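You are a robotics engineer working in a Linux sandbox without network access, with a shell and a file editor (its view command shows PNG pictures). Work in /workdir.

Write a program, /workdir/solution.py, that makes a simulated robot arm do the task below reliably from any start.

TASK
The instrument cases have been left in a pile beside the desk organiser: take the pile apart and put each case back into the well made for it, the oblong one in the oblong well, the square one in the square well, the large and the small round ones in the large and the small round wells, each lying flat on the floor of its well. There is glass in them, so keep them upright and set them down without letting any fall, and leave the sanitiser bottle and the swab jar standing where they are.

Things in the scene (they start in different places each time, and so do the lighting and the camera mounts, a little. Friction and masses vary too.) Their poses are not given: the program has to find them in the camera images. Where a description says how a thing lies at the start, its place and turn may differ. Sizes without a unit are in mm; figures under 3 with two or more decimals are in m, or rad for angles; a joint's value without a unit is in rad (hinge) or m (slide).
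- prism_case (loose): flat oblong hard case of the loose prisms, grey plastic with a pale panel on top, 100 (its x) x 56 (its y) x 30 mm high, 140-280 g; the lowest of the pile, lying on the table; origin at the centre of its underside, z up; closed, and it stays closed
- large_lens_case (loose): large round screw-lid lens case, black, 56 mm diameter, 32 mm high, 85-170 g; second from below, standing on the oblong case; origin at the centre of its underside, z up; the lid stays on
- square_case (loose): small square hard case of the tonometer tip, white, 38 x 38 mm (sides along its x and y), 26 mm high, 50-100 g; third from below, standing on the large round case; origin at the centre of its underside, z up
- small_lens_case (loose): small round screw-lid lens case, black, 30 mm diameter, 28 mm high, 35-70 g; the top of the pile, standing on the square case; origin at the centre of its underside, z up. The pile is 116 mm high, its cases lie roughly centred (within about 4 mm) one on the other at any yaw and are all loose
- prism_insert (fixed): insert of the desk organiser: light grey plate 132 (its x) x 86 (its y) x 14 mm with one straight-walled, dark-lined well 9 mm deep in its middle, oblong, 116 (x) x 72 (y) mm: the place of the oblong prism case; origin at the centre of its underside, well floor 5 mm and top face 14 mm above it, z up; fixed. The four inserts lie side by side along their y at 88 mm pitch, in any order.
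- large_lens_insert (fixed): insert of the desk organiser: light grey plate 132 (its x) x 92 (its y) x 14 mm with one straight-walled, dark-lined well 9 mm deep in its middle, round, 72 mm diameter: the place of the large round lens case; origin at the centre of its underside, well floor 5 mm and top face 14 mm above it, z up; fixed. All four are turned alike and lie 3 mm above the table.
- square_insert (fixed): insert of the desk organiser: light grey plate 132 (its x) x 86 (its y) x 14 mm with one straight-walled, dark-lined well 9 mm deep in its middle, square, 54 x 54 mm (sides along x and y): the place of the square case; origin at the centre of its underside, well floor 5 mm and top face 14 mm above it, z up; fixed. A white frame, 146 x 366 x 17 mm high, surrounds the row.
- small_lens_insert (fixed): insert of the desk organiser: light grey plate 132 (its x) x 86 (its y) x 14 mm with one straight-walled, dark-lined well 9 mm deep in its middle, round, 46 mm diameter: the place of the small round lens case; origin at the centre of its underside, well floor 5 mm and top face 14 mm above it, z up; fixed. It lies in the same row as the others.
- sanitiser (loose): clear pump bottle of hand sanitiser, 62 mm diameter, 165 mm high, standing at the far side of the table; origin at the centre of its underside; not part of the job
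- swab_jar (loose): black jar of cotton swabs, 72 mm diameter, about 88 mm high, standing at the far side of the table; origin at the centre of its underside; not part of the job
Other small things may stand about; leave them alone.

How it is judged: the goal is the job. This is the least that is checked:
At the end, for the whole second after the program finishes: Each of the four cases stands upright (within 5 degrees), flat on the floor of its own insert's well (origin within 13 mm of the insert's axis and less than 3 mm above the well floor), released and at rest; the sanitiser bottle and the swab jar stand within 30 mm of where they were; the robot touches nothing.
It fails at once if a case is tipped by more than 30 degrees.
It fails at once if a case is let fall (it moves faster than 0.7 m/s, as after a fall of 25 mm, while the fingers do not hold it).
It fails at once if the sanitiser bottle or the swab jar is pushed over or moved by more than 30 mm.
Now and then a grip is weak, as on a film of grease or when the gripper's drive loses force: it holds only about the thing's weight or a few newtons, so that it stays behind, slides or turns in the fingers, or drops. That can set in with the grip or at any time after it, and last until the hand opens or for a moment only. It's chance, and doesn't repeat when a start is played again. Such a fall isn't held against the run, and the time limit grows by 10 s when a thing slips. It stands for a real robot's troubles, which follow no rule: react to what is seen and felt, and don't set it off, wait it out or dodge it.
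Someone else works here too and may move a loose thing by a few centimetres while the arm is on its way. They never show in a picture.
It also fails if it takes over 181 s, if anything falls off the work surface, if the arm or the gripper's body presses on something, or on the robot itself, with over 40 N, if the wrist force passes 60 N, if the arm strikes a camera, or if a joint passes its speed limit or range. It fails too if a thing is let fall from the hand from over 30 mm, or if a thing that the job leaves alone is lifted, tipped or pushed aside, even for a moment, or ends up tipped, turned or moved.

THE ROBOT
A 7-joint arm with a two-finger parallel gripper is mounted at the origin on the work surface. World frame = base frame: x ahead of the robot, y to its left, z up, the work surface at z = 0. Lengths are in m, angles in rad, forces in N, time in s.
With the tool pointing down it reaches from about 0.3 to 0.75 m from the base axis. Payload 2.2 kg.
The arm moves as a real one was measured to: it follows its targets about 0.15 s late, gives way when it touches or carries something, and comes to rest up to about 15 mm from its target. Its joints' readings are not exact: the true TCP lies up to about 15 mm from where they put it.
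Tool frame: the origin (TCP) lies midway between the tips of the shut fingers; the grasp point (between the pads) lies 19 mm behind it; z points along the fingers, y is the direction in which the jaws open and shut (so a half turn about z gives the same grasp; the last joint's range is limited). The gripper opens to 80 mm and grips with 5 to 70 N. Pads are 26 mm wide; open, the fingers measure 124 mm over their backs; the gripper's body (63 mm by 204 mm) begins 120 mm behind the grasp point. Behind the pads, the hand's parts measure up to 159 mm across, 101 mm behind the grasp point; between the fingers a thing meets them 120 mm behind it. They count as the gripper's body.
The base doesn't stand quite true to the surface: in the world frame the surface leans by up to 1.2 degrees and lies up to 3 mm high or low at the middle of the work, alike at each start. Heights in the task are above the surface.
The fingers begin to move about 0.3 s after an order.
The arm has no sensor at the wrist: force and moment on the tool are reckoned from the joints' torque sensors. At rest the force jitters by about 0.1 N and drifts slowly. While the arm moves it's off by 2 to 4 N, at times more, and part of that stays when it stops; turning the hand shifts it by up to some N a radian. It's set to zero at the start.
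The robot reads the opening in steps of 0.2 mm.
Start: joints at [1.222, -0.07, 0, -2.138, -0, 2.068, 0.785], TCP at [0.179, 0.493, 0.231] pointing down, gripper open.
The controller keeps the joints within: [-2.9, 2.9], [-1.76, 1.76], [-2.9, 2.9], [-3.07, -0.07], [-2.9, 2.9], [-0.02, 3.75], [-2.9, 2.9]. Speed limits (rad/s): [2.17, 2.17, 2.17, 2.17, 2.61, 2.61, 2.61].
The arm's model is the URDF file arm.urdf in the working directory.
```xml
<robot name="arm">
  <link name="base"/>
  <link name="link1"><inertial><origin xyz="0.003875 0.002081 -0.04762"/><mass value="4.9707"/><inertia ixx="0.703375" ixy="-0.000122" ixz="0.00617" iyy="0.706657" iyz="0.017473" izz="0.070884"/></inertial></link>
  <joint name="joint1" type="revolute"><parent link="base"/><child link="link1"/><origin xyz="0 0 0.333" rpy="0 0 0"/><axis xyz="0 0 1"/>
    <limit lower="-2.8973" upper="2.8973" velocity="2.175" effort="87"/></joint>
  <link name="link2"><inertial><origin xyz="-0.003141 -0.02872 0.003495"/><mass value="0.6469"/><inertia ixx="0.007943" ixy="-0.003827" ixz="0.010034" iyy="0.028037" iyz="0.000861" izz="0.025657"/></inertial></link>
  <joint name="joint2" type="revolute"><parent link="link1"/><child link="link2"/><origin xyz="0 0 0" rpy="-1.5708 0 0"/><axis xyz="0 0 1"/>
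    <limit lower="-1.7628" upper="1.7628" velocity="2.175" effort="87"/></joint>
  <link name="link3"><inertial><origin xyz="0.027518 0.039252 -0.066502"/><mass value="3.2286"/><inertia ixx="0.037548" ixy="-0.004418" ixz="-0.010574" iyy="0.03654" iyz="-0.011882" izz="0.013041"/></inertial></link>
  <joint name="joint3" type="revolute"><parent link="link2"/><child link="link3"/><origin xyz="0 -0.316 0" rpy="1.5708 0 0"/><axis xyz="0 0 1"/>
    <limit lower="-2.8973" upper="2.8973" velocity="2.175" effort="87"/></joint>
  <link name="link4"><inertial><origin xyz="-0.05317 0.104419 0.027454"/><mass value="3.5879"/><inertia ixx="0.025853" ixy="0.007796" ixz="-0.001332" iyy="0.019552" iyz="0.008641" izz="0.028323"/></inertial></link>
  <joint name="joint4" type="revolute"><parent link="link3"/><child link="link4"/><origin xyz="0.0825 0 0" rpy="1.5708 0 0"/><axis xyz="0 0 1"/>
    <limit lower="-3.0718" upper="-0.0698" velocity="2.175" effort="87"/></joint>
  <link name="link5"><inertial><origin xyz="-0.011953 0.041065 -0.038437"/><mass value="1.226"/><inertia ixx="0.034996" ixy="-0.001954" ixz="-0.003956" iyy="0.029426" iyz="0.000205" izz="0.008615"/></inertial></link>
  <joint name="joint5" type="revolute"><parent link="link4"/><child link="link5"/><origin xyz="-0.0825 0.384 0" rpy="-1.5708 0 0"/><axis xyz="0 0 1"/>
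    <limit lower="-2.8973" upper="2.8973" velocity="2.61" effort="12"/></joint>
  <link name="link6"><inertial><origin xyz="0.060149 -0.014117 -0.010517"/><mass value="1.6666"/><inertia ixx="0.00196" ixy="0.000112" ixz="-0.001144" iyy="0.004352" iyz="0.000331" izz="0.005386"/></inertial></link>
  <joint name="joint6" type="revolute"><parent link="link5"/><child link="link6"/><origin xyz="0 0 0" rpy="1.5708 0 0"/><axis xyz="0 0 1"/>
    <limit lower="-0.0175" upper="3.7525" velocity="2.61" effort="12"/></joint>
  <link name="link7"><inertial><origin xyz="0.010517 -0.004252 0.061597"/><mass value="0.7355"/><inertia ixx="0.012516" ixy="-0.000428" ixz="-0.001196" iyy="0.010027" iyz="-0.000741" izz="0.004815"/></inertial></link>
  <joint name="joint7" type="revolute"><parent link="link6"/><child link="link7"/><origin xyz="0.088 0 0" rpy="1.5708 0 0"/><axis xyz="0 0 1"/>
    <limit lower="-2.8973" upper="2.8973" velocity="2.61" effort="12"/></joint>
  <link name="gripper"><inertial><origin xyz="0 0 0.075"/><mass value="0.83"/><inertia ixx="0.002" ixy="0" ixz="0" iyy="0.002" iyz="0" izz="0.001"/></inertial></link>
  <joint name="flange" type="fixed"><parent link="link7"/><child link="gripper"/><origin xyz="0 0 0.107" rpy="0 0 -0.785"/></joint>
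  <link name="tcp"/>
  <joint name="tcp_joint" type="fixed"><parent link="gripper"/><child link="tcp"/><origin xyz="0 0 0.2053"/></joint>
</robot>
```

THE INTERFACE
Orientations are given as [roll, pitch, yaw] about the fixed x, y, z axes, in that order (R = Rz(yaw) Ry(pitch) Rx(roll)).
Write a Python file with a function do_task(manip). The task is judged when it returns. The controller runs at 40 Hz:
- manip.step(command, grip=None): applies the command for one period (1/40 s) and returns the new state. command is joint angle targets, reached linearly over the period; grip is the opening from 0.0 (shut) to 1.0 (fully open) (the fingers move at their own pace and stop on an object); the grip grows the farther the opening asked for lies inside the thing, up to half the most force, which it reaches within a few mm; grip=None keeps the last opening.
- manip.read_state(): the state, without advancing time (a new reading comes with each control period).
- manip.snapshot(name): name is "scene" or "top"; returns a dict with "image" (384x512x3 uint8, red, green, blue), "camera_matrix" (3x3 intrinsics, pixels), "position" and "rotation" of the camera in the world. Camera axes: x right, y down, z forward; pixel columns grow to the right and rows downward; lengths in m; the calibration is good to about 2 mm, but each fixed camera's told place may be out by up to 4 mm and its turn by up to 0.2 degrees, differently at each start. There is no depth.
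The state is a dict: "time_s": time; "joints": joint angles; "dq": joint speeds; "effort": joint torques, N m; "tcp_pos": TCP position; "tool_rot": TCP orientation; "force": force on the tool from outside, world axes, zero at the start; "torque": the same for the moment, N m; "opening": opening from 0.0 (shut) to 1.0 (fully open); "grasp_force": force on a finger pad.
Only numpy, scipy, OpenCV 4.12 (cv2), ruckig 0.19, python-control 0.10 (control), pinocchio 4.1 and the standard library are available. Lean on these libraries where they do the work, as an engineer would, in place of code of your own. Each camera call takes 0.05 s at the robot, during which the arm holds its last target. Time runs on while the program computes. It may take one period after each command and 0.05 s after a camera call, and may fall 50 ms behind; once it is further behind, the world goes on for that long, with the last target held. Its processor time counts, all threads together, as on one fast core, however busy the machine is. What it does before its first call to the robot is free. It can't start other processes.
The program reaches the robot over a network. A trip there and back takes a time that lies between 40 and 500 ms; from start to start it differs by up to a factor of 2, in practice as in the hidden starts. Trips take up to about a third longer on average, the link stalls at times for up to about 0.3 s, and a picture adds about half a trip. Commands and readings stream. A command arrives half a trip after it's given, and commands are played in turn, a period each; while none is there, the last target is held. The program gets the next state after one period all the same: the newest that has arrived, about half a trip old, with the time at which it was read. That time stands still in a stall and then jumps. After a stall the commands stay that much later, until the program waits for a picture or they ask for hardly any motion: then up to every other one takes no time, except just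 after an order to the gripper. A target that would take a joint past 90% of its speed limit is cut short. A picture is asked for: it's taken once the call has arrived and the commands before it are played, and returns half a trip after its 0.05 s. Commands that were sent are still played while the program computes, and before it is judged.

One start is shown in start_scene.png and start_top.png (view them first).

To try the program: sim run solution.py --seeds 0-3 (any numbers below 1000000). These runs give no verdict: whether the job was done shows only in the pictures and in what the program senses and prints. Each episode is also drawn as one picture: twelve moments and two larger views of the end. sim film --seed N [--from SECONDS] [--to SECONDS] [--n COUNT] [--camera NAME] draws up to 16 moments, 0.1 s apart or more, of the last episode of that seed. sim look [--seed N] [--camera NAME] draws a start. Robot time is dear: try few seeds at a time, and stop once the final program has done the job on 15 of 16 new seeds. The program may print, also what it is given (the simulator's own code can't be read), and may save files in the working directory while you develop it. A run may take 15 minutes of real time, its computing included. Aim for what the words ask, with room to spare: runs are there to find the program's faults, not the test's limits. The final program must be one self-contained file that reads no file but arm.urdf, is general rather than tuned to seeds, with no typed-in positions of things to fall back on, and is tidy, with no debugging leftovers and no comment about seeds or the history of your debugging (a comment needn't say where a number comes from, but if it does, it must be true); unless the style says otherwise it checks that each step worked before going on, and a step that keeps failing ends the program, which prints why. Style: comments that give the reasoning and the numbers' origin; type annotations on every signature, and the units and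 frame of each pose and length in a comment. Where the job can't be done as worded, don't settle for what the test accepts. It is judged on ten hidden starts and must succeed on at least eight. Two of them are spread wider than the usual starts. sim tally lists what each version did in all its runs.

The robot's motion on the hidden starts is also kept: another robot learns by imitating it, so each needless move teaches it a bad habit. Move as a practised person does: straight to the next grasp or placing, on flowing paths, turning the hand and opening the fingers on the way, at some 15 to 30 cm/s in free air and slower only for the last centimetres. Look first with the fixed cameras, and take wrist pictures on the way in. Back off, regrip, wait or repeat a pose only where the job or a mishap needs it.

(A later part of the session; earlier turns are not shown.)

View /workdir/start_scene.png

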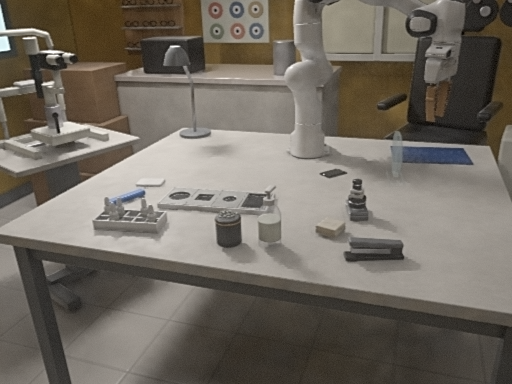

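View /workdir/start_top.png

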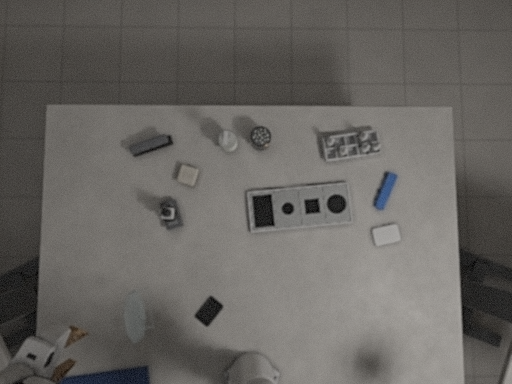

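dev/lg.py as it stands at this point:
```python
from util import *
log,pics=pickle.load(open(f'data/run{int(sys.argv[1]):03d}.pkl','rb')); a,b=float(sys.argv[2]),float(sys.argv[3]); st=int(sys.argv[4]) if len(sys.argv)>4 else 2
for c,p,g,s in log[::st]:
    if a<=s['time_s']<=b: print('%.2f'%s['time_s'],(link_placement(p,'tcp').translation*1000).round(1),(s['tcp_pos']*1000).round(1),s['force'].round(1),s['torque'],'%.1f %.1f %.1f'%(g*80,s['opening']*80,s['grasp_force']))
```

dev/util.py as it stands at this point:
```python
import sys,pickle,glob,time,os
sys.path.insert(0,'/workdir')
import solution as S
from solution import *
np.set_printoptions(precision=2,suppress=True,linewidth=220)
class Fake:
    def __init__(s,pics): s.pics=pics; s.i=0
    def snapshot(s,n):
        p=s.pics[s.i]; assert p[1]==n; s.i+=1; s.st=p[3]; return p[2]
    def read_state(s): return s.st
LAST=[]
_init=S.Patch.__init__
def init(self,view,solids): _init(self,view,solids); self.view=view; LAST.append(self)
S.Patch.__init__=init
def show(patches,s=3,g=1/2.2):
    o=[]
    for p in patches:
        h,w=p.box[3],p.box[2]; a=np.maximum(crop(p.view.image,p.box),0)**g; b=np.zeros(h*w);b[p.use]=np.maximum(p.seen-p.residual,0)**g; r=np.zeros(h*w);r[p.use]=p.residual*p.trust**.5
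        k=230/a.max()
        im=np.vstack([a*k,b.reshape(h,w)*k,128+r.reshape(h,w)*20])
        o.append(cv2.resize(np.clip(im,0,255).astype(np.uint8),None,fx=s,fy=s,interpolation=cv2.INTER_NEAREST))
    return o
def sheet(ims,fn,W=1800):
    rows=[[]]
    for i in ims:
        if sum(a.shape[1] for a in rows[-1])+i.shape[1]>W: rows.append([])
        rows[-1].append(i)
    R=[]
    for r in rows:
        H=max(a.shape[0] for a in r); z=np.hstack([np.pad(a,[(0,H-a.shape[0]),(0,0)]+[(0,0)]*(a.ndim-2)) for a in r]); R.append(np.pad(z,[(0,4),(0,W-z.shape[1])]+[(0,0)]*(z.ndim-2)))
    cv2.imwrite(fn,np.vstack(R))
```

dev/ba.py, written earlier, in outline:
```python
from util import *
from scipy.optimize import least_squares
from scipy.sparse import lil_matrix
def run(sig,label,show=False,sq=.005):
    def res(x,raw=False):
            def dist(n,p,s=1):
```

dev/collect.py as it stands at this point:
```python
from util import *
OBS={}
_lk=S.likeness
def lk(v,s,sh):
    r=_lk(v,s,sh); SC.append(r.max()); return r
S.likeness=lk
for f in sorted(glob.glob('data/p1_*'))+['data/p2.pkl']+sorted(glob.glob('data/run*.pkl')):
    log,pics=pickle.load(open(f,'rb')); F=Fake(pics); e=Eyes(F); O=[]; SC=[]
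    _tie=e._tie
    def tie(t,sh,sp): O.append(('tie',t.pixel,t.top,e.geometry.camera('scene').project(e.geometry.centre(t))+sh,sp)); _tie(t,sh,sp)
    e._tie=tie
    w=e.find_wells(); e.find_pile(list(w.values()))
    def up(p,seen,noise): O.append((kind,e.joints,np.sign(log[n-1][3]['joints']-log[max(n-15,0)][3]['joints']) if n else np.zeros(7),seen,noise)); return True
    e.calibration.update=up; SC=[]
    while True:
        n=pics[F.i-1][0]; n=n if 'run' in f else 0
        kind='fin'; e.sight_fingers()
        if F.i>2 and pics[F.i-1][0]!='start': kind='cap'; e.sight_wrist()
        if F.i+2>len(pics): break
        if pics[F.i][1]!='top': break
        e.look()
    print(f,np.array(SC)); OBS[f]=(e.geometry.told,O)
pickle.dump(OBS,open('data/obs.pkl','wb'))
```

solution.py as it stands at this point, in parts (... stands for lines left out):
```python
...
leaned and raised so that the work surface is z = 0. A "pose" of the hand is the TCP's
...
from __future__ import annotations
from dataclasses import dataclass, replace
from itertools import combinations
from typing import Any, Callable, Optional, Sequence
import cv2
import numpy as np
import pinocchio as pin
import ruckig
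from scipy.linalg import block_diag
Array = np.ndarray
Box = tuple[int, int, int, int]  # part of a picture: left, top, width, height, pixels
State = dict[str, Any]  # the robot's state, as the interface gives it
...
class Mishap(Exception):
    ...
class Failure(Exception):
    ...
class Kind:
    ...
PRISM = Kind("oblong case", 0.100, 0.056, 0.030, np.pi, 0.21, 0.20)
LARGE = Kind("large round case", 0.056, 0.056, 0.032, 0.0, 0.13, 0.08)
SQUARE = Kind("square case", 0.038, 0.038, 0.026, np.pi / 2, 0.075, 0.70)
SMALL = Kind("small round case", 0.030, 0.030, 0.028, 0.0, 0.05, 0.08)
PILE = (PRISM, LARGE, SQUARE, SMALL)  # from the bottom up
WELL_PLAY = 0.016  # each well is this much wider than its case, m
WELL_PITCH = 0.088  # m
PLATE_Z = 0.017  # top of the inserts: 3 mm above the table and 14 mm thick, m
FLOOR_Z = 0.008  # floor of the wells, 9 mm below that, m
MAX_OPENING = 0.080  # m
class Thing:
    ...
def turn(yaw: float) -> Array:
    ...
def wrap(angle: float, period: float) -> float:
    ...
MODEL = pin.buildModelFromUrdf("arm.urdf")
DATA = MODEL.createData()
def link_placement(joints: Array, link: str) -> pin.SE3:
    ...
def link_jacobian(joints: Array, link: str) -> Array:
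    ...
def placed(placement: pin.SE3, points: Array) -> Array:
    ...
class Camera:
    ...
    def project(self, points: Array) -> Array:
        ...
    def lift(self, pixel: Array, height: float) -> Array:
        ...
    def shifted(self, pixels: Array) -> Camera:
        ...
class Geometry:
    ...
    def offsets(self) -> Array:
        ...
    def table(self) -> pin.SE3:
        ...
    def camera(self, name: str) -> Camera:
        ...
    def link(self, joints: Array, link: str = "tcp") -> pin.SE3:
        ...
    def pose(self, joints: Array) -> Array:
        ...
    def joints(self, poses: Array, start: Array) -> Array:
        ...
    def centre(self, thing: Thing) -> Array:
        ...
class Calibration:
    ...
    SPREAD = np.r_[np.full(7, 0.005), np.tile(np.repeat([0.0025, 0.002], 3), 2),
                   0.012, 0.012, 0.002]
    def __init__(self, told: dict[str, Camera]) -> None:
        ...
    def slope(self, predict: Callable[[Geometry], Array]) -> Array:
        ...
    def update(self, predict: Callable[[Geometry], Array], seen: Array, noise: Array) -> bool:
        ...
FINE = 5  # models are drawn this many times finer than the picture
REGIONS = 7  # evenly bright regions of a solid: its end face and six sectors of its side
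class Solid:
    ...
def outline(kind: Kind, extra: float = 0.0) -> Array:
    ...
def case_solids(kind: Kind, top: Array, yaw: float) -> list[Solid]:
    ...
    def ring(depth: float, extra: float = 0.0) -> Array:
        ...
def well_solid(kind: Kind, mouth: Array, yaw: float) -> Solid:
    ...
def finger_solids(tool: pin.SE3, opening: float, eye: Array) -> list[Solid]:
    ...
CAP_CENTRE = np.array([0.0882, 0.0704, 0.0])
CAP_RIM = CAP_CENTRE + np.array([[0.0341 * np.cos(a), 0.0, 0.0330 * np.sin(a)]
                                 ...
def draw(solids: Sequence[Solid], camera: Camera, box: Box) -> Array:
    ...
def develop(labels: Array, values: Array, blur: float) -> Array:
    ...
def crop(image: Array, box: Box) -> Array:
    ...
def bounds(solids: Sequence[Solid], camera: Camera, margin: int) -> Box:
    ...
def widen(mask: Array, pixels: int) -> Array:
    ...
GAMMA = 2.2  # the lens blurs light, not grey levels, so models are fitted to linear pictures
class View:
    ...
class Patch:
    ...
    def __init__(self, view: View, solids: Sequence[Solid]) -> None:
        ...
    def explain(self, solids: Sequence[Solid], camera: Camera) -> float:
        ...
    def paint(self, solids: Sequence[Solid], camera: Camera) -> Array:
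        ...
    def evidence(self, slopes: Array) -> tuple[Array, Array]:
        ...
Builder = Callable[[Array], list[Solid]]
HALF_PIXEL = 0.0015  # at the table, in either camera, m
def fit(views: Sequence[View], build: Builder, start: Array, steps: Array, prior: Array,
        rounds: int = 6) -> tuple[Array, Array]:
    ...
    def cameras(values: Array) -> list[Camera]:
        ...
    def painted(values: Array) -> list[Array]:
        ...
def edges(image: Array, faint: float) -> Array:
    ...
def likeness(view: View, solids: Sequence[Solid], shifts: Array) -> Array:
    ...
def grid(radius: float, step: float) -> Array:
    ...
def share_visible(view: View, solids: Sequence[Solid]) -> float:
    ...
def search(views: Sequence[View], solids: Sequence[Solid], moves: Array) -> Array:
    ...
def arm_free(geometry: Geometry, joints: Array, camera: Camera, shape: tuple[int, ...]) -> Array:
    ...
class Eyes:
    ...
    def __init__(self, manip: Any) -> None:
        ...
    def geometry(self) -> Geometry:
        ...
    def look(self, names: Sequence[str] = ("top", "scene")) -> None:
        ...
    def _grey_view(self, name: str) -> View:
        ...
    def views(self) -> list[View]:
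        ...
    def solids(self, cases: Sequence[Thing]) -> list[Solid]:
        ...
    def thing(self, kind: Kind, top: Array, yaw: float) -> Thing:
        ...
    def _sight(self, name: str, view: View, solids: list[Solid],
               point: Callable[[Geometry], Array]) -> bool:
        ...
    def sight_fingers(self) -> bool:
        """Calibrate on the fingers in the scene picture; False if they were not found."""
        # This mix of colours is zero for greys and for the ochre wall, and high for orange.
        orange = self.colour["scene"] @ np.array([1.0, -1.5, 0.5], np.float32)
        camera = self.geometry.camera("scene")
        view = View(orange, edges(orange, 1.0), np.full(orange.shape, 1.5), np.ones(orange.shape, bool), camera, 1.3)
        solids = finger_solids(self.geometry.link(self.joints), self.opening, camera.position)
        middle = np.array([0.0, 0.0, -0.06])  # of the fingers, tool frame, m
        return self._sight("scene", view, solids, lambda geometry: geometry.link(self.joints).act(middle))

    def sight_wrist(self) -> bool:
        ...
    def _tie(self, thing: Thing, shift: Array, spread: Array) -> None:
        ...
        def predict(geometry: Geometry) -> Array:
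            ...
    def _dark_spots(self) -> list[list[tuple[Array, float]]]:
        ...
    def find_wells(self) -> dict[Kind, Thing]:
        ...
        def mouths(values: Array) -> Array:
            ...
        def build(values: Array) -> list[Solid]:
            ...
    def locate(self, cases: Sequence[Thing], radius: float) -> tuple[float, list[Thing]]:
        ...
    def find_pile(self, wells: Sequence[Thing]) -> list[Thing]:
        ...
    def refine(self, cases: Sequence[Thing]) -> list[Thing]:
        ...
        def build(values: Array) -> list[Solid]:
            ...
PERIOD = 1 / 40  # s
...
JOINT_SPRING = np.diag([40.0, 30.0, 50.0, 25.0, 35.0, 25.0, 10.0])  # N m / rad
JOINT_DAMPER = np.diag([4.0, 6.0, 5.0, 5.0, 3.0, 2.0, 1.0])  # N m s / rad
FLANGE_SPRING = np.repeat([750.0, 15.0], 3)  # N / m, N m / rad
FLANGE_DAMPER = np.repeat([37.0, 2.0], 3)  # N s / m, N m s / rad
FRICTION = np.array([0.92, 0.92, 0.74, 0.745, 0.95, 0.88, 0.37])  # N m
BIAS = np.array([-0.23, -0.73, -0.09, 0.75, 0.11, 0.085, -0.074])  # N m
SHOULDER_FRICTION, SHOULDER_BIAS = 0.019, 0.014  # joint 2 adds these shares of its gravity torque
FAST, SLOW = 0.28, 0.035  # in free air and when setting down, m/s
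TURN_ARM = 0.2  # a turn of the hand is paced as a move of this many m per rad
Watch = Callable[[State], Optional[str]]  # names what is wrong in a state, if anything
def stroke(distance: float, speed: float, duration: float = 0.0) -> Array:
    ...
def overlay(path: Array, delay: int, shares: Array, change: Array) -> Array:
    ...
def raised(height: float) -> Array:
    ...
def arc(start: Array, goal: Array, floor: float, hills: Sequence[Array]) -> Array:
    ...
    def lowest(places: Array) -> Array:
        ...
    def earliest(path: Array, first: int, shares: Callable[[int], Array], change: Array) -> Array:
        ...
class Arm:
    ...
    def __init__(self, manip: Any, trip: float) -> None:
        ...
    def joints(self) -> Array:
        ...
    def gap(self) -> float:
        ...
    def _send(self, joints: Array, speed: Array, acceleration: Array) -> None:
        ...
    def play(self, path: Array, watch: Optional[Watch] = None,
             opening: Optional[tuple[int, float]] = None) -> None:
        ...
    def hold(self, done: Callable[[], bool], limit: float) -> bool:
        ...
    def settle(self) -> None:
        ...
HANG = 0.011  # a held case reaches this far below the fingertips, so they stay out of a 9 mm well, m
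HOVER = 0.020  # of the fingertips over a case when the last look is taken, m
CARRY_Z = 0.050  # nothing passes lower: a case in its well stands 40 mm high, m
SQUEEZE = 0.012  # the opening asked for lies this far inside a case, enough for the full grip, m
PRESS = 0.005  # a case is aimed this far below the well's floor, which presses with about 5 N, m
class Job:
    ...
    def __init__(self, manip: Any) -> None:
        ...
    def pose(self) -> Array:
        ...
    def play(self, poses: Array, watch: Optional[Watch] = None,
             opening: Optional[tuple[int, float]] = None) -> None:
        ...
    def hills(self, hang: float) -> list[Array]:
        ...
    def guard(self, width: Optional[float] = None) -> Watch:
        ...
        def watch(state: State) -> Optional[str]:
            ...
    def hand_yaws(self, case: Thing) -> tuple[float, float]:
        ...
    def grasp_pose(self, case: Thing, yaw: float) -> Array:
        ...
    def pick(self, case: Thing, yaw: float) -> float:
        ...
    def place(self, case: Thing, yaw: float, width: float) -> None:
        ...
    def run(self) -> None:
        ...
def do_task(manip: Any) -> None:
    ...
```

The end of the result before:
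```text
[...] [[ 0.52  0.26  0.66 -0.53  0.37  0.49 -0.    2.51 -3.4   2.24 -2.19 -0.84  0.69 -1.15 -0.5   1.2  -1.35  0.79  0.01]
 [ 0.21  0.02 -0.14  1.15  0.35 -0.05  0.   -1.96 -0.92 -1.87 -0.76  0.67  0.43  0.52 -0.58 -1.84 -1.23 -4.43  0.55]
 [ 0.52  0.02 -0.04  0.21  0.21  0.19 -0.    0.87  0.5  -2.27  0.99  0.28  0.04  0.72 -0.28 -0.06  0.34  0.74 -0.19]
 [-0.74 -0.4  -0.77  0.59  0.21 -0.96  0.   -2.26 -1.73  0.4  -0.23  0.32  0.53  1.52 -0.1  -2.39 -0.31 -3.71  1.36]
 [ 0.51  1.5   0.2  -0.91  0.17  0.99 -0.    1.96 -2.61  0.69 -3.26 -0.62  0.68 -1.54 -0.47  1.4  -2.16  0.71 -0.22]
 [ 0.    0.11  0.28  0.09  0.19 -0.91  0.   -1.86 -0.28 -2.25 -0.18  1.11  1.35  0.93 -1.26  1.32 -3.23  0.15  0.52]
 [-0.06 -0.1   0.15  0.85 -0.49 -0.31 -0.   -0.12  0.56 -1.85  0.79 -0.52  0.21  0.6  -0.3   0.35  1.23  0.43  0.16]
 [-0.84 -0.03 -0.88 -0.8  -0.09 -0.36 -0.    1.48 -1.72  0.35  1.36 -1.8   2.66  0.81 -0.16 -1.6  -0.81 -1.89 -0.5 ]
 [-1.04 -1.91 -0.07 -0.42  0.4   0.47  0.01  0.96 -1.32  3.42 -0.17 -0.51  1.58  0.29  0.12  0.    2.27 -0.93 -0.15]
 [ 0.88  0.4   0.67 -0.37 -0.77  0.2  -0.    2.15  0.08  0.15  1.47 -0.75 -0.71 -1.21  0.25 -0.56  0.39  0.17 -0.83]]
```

```bash
cd /workdir; python dev/lg.py 0 35.3 36.8 2 | cut -c1-110; python dev/lg.py 5 37.5 39.5 3 | cut -c1-110; cat > dev/v3.py <<'E'
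from util import *
ims=[]
for n,k in ((4,3),(4,7),(4,11),(0,17),(4,17),(6,3)):
    log,pics=pickle.load(open(f'data/run{n:03d}.pkl','rb')); e=Eyes(Fake(pics)); p=pics[k]; im=p[2]['image'].astype(np.float32)
    u,v=e.geometry.camera('scene').project(p[3]['tcp_pos']).astype(int); c=im[v-55:v+20,u-30:u+30]
    white=np.median(im[150:260,100:420].reshape(-1,3),0); print(white)
    up=lambda z:cv2.resize(z,None,fx=5,fy=5,interpolation=cv2.INTER_CUBIC)
    f=lambda c:up(np.dstack([c@np.float32([1,-1.5,.5])*8+60]*3))
    ims.append(np.clip(np.vstack([up(c[...,::-1].copy()),f(c),f(c*white.mean()/white)]),0,255).astype(np.uint8))
sheet(ims,'/tmp/a.png')
E
python dev/v3.py
```

View /tmp/a.png

```text
35.30 [620.9  65.6  35.5] [619.7  65.2  56.3] [ 2.2 -4.1 -1.6] [-0.67 -0.38 -0.21] 48.0 52.9 35.0
35.36 [620.9  65.7  33.7] [620.4  65.7  49.8] [ 3.8 -5.4 -2.5] [-0.89 -0.59 -0.3 ] 48.0 52.9 35.0
35.41 [620.9  65.7  32. ] [620.8  65.7  44.9] [ 3.3 -6.7 -4. ] [-1.19 -0.5  -0.31] 48.0 52.9 35.0
35.45 [620.9  65.8  30.2] [620.9  65.7  41.6] [ 2.8 -4.1 -3.9] [-0.73 -0.43 -0.23] 48.0 52.9 35.0
35.51 [620.9  65.8  28.5] [620.9  65.8  38.4] [ 3.4 -5.9 -2.3] [-0.97 -0.54 -0.29] 48.0 52.9 35.0
35.55 [620.9  65.8  26.7] [620.7  65.8  36.6] [ 2.6 -5.5 -1.8] [-0.9  -0.42 -0.26] 48.0 52.9 35.0
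35.60 [621.   65.9  24.9] [620.6  65.8  34.9] [ 2.3 -5.7 -2.2] [-0.95 -0.36 -0.24] 48.0 52.9 35.0
35.65 [621.   65.9  23.2] [620.6  65.8  33.4] [ 4.  -5.1 -3.2] [-0.88 -0.61 -0.31] 48.0 52.9 35.0
35.71 [621.   66.   21.4] [620.5  65.8  31.7] [ 2.9 -4.3 -1.7] [-0.67 -0.47 -0.24] 48.0 52.9 35.0
35.76 [621.   66.   19.7] [620.5  65.9  30.2] [ 2.8 -5.6 -1.9] [-0.93 -0.4  -0.26] 48.0 52.9 35.0
35.81 [621.   66.1  18. ] [620.5  65.9  28.7] [ 0.9 -5.  -1.4] [-0.82 -0.08 -0.16] 48.0 52.9 35.0
35.86 [621.   66.1  16.9] [620.4  65.9  27. ] [ 0.5 -5.3 -1.5] [-0.84 -0.06 -0.15] 48.0 52.9 35.0
35.92 [621.   66.1  16.6] [620.6  66.   25.1] [ 2.4 -6.   5.2] [-1.   -0.23 -0.25] 48.0 52.9 35.0
35.96 [621.   66.1  16.6] [620.7  66.   24.9] [-0.9 -5.9  7.3] [-1.08  0.74 -0.25] 48.0 52.9 35.0
36.01 [621.   66.1  16.6] [620.7  66.   24.9] [-0.5 -5.8  8.4] [-1.05  0.63 -0.24] 48.0 52.9 35.0
36.05 [621.   66.1  16.6] [620.7  66.   24.9] [-0.2 -6.2  8.4] [-1.05  0.59 -0.27] 48.0 52.9 35.0
36.10 [621.   66.1  16.6] [620.7  66.   24.9] [-0.2 -5.9  8.8] [-1.03  0.57 -0.28] 48.0 52.9 35.0
36.15 [621.   66.1  16.7] [620.7  66.   24.9] [-0.3 -5.9  8.8] [-1.01  0.56 -0.28] 65.5 52.9 35.0
36.20 [621.   66.1  17.2] [620.7  66.   24.9] [-0.  -6.   8.8] [-1.    0.54 -0.29] 65.5 52.9 35.0
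36.26 [621.   66.   19.1] [620.6  66.   24.9] [-0.1 -5.8  8.7] [-1.    0.48 -0.28] 65.5 52.9 35.0
36.31 [621.   66.   21.6] [620.7  66.   24.9] [ 0.2 -5.8  8.9] [-1.    0.48 -0.29] 65.5 52.9 35.0
36.37 [621.   65.9  23.8] [620.7  66.   24.9] [ 0.2 -5.7  8.8] [-1.01  0.49 -0.29] 65.5 52.9 35.0
36.40 [621.   65.9  24.8] [620.7  66.   24.9] [ 0.3 -5.8  8.7] [-1.    0.49 -0.28] 65.5 52.9 35.0
36.46 [621.   65.9  24.9] [620.7  66.   24.9] [ 0.2 -5.9  8.9] [-1.    0.49 -0.29] 65.5 52.9 35.0
38.38 [ 526.1 -219.9   15.4] [ 526.  -219.1   16.1] [ 3.  -0.6 -0.2] [-0.24 -0.87 -0.5 ] 67.3 67.2 0.0
38.46 [ 526.1 -219.9   15.7] [ 526.  -219.1   16.1] [ 3.2 -0.8 -0.4] [-0.33 -0.95 -0.52] 67.3 67.2 0.0
38.52 [ 526.1 -220.    18.2] [ 526.  -219.1   16.1] [ 3.  -0.8 -0.2] [-0.27 -0.93 -0.53] 67.3 67.2 0.0
38.61 [ 526.1 -220.1   24.7] [ 526.  -219.1   16.1] [ 3.2 -1.2 -0.7] [-0.38 -0.92 -0.48] 67.3 67.2 0.0
38.67 [ 525.2 -220.4   35.7] [ 526.1 -219.1   16.1] [ 2.9 -0.8 -0.5] [-0.36 -0.89 -0.46] 67.3 67.2 0.0
38.76 [ 521.5 -220.8   51.1] [ 526.2 -219.2   17.1] [ 3.4 -1.6 -1. ] [-0.54 -1.03 -0.49] 67.3 67.2 0.0
38.83 [ 513.4 -221.3   69.8] [ 526.4 -219.2   20.8] [ 3.7 -1.9 -1.5] [-0.65 -1.19 -0.55] 67.3 67.2 0.0
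38.91 [ 500.8 -221.8   89.6] [ 526.6 -219.3   27.8] [ 2.6 -2.  -0.2] [-0.44 -0.63 -0.25] 67.3 67.2 0.0
38.98 [ 483.8 -222.2  108.5] [ 525.5 -219.8   39. ] [ 2.6 -0.2 -3.4] [-0.46 -0.76 -0.29] 67.3 67.2 0.0
39.05 [ 463.8 -222.5  124.4] [ 522.2 -220.6   52.5] [ 4.7 -1.5 -0.7] [-0.4  -1.09 -0.49] 67.3 67.2 0.0
39.12 [ 442.7 -222.8  135.9] [ 514.3 -221.5   70.8] [ 5.6 -1.6  2.4] [ 0.13 -1.11 -0.66] 67.3 67.2 0.0
39.21 [ 421.6 -222.9  142.8] [ 500.1 -222.3   92.9] [ 5.2 -2.7 -0.2] [-0.87 -1.38 -0.5 ] 67.3 67.2 0.0
39.28 [ 400.6 -222.9  145.6] [ 482.5 -222.7  111.7] [ 5.1 -2.8 -0.9] [-1.05 -1.54 -0.56] 67.3 67.2 0.0
39.35 [ 379.5 -222.8  146.1] [ 464.2 -222.9  125.8] [ 3.6 -1.   2.6] [-0.03 -0.8  -0.48] 67.3 67.2 0.0
39.42 [ 358.6 -222.8  146.1] [ 442.6 -222.9  137.4] [ 4.2 -1.2 -0.1] [-0.63 -1.4  -0.7 ] 67.3 67.2 0.0
39.50 [ 339.4 -222.7  146.1] [ 420.9 -222.8  144.3] [ 5.2 -1.5 -0.2] [-0.75 -1.65 -0.83] 67.3 67.2 0.0
[168. 161. 158.]
[168. 161. 158.]
[168. 161. 158.]
[158. 157. 152.]
[162. 155. 152.]
[170. 165. 160.]
```

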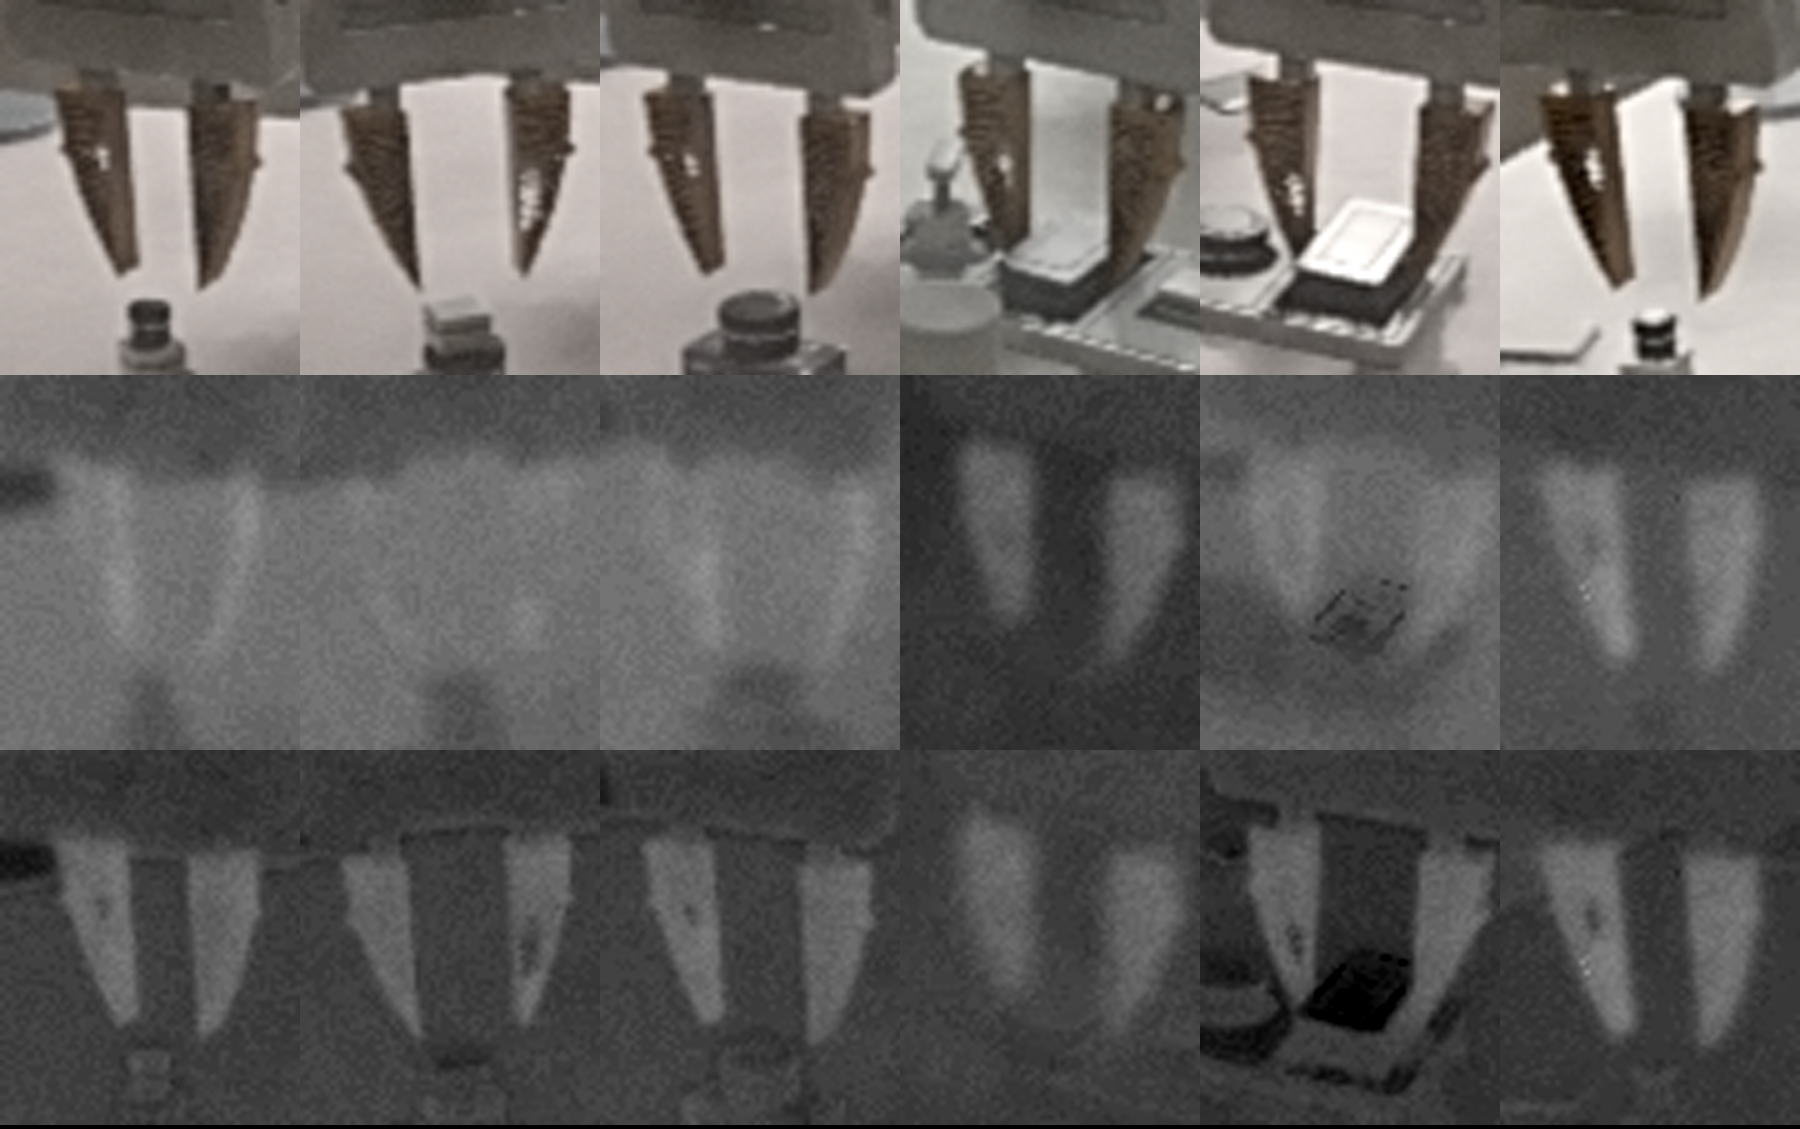

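```bash
cd /workdir; python - <<'E'
import pickle,numpy as np,glob
for f in sorted(glob.glob('data/run*.pkl')):
    log,p=pickle.load(open(f,'rb')); o=[];last=None
    for c,pl,g,s in log:
        k=(round(s['opening']*80,1),round(s['grasp_force']/3)*3)
        if k[1]>0 and k!=last: o.append('%.2f:%.1f/%d'%(s['time_s'],*k))
        last=k
    if f[-5] in '02': print(f,' '.join(o))
s=open('solution.py').read()
s=s.replace('''        # This mix of colours is zero for greys and for the ochre wall, and high for orange.
        orange = self.colour["scene"] @ np.array([1.0, -1.5, 0.5], np.float32)
        camera = self.geometry.camera("scene")
''','''        # With the light's tint taken out (the table fills most of the picture's middle), this
        # mix of colours is about zero for greys and for the ochre wall, and high for orange.
        tint = np.median(self.colour["scene"][144:240:4, 128:384:4], axis=(0, 1))
        orange = self.colour["scene"] @ ((np.array([1.0, -1.5, 0.5]) - KL) * tint.mean() / tint).astype(np.float32)
        camera = self.geometry.camera("scene")
''').replace("camera, 1.3)","camera, BL)").replace("np.full(orange.shape, 1.5)","np.full(orange.shape, NZ)")
s+="\nimport os\nKL,BL,NZ=eval(os.environ.get('FF','0,1.3,1.5'))\n"
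open('solution.py','w').write(s)
E
cat > dev/ba1.py <<'E'
from ba import *
rw=run(sg(cap=.004,off=.02,fin=.002),'off',sq=.0005)
E
for ff in 0,1.3,1.5 0.01,1.0,1.5 0.02,0.9,2 0.04,0.8,3; do echo $ff; FF=$ff OMP_NUM_THREADS=1 python dev/collect.py | grep -e run004 -e run000;  OMP_NUM_THREADS=1 python dev/ba1.py; done
```

```text
data/run000.pkl 6.60:27.1/21 6.63:26.7/36 16.04:36.8/9 16.07:35.7/36 25.01:53.7/12 25.03:52.9/36 33.03:54.6/15 33.06:53.5/36 34.53:53.3/36 34.56:53.9/21 34.58:54.1/18 34.62:52.9/36
data/run002.pkl 6.87:26.7/36 7.65:25.6/24 7.67:26.0/21 7.70:26.2/18 7.72:26.4/18 10.38:26.5/18 16.07:36.8/9 16.10:35.1/36 16.12:34.9/36 24.66:53.7/12 24.68:51.7/36 24.71:51.5/36 24.86:53.1/15 24.88:53.9/9 24.91:54.5/3 24.93:54.6/3 25.20:54.3/3 25.22:54.1/3 25.26:53.3/3 25.27:52.7/3
0,1.3,1.5
data/run000.pkl [1.01 0.85 0.87 0.8  0.87 0.87 0.88 0.65 0.84 0.82 0.89 0.63 0.88 0.69 0.89 0.66 0.86 0.83 0.83 0.8  0.83]
data/run004.pkl [0.99 0.79 0.91 0.72 0.85 0.69 0.9  0.83 0.87 0.72 0.92 0.85 0.9  0.82 0.88 0.77 0.93 0.88 0.89 0.87 0.89]
== off cost 120.0 evid 279.7
   table [ 19.87 -10.58  -2.33] +- [1.17 4.48 1.1 ]
   cap [-0.33  3.51  0.31] +- [0.85 1.13 0.84]
   off [  0.04   3.17   2.07  -5.35  21.01 -10.47   0.  ] +- [ 1.61  1.59  1.64  2.41  4.19  3.96 20.  ]
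   fin [-0.89 -0.21 -1.24] +- [0.37 0.51 1.16]
   {'tie': array([0.24, 0.16]), 'fin': array([0.24, 0.49]), 'cap': array([0.24, 0.19])}
0.01,1.0,1.5
data/run000.pkl [0.94 1.   0.87 0.93 0.87 1.02 0.88 0.86 0.84 1.   0.89 0.91 0.88 0.95 0.89 0.87 0.86 0.93 0.83 0.92 0.83]
data/run004.pkl [0.87 0.93 0.91 0.81 0.85 0.83 0.9  0.94 0.87 0.9  0.92 0.92 0.9  0.91 0.88 0.87 0.93 0.91 0.89 0.91 0.89]
== off cost 112.0 evid 276.0
   table [19.44 -8.61 -2.31] +- [1.15 4.36 1.08]
   cap [-0.94  3.48 -0.35] +- [0.81 1.11 0.78]
   off [  0.21   4.54   1.01  -3.11  23.97 -12.02   0.  ] +- [ 1.59  1.45  1.55  2.26  3.84  3.74 20.  ]
   fin [-0.6  -0.28 -1.07] +- [0.33 0.44 1.14]
   {'tie': array([0.24, 0.14]), 'fin': array([0.16, 0.37]), 'cap': array([0.24, 0.19])}
0.02,0.9,2
data/run000.pkl [0.8  1.04 0.87 0.98 0.87 1.07 0.88 0.94 0.84 1.05 0.89 0.99 0.88 1.04 0.89 0.94 0.86 0.98 0.83 0.97 0.83]
data/run004.pkl [0.73 0.99 0.91 0.85 0.85 0.9  0.9  0.98 0.87 0.98 0.92 0.95 0.9  0.94 0.88 0.92 0.93 0.93 0.89 0.93 0.89]
== off cost 141.5 evid 302.8
   table [19.53 -7.77 -2.26] +- [1.16 4.41 1.1 ]
   cap [-1.44  3.74 -0.81] +- [0.82 1.11 0.79]
   off [  0.78   5.04   0.62  -2.35  26.93 -14.41  -0.  ] +- [ 1.61  1.46  1.57  2.28  3.9   3.81 20.  ]
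   fin [-0.52 -0.18 -0.96] +- [0.34 0.45 1.15]
   {'tie': array([0.25, 0.14]), 'fin': array([0.34, 0.42]), 'cap': array([0.24, 0.19])}
0.04,0.8,3
data/run000.pkl [0.6  1.06 0.87 1.02 0.87 1.09 0.88 1.   0.84 1.08 0.89 1.02 0.88 1.09 0.89 0.98 0.86 1.02 0.83 1.01 0.83]
data/run004.pkl [0.56 1.04 0.91 0.9  0.85 0.95 0.9  1.03 0.87 1.05 0.92 0.97 0.9  0.97 0.88 0.95 0.93 0.95 0.89 0.94 0.89]
== off cost 142.1 evid 302.2
   table [19.43 -7.94 -2.38] +- [1.18 4.44 1.1 ]
   cap [-1.17  3.76 -0.66] +- [0.82 1.11 0.8 ]
   off [ -0.39   6.04   0.94  -2.18  26.13 -11.67  -0.  ] +- [ 1.61  1.46  1.57  2.3   3.96  3.88 20.  ]
   fin [-0.08  0.08 -1.18] +- [0.36 0.45 1.16]
   {'tie': array([0.24, 0.14]), 'fin': array([0.24, 0.61]), 'cap': array([0.24, 0.19])}
```

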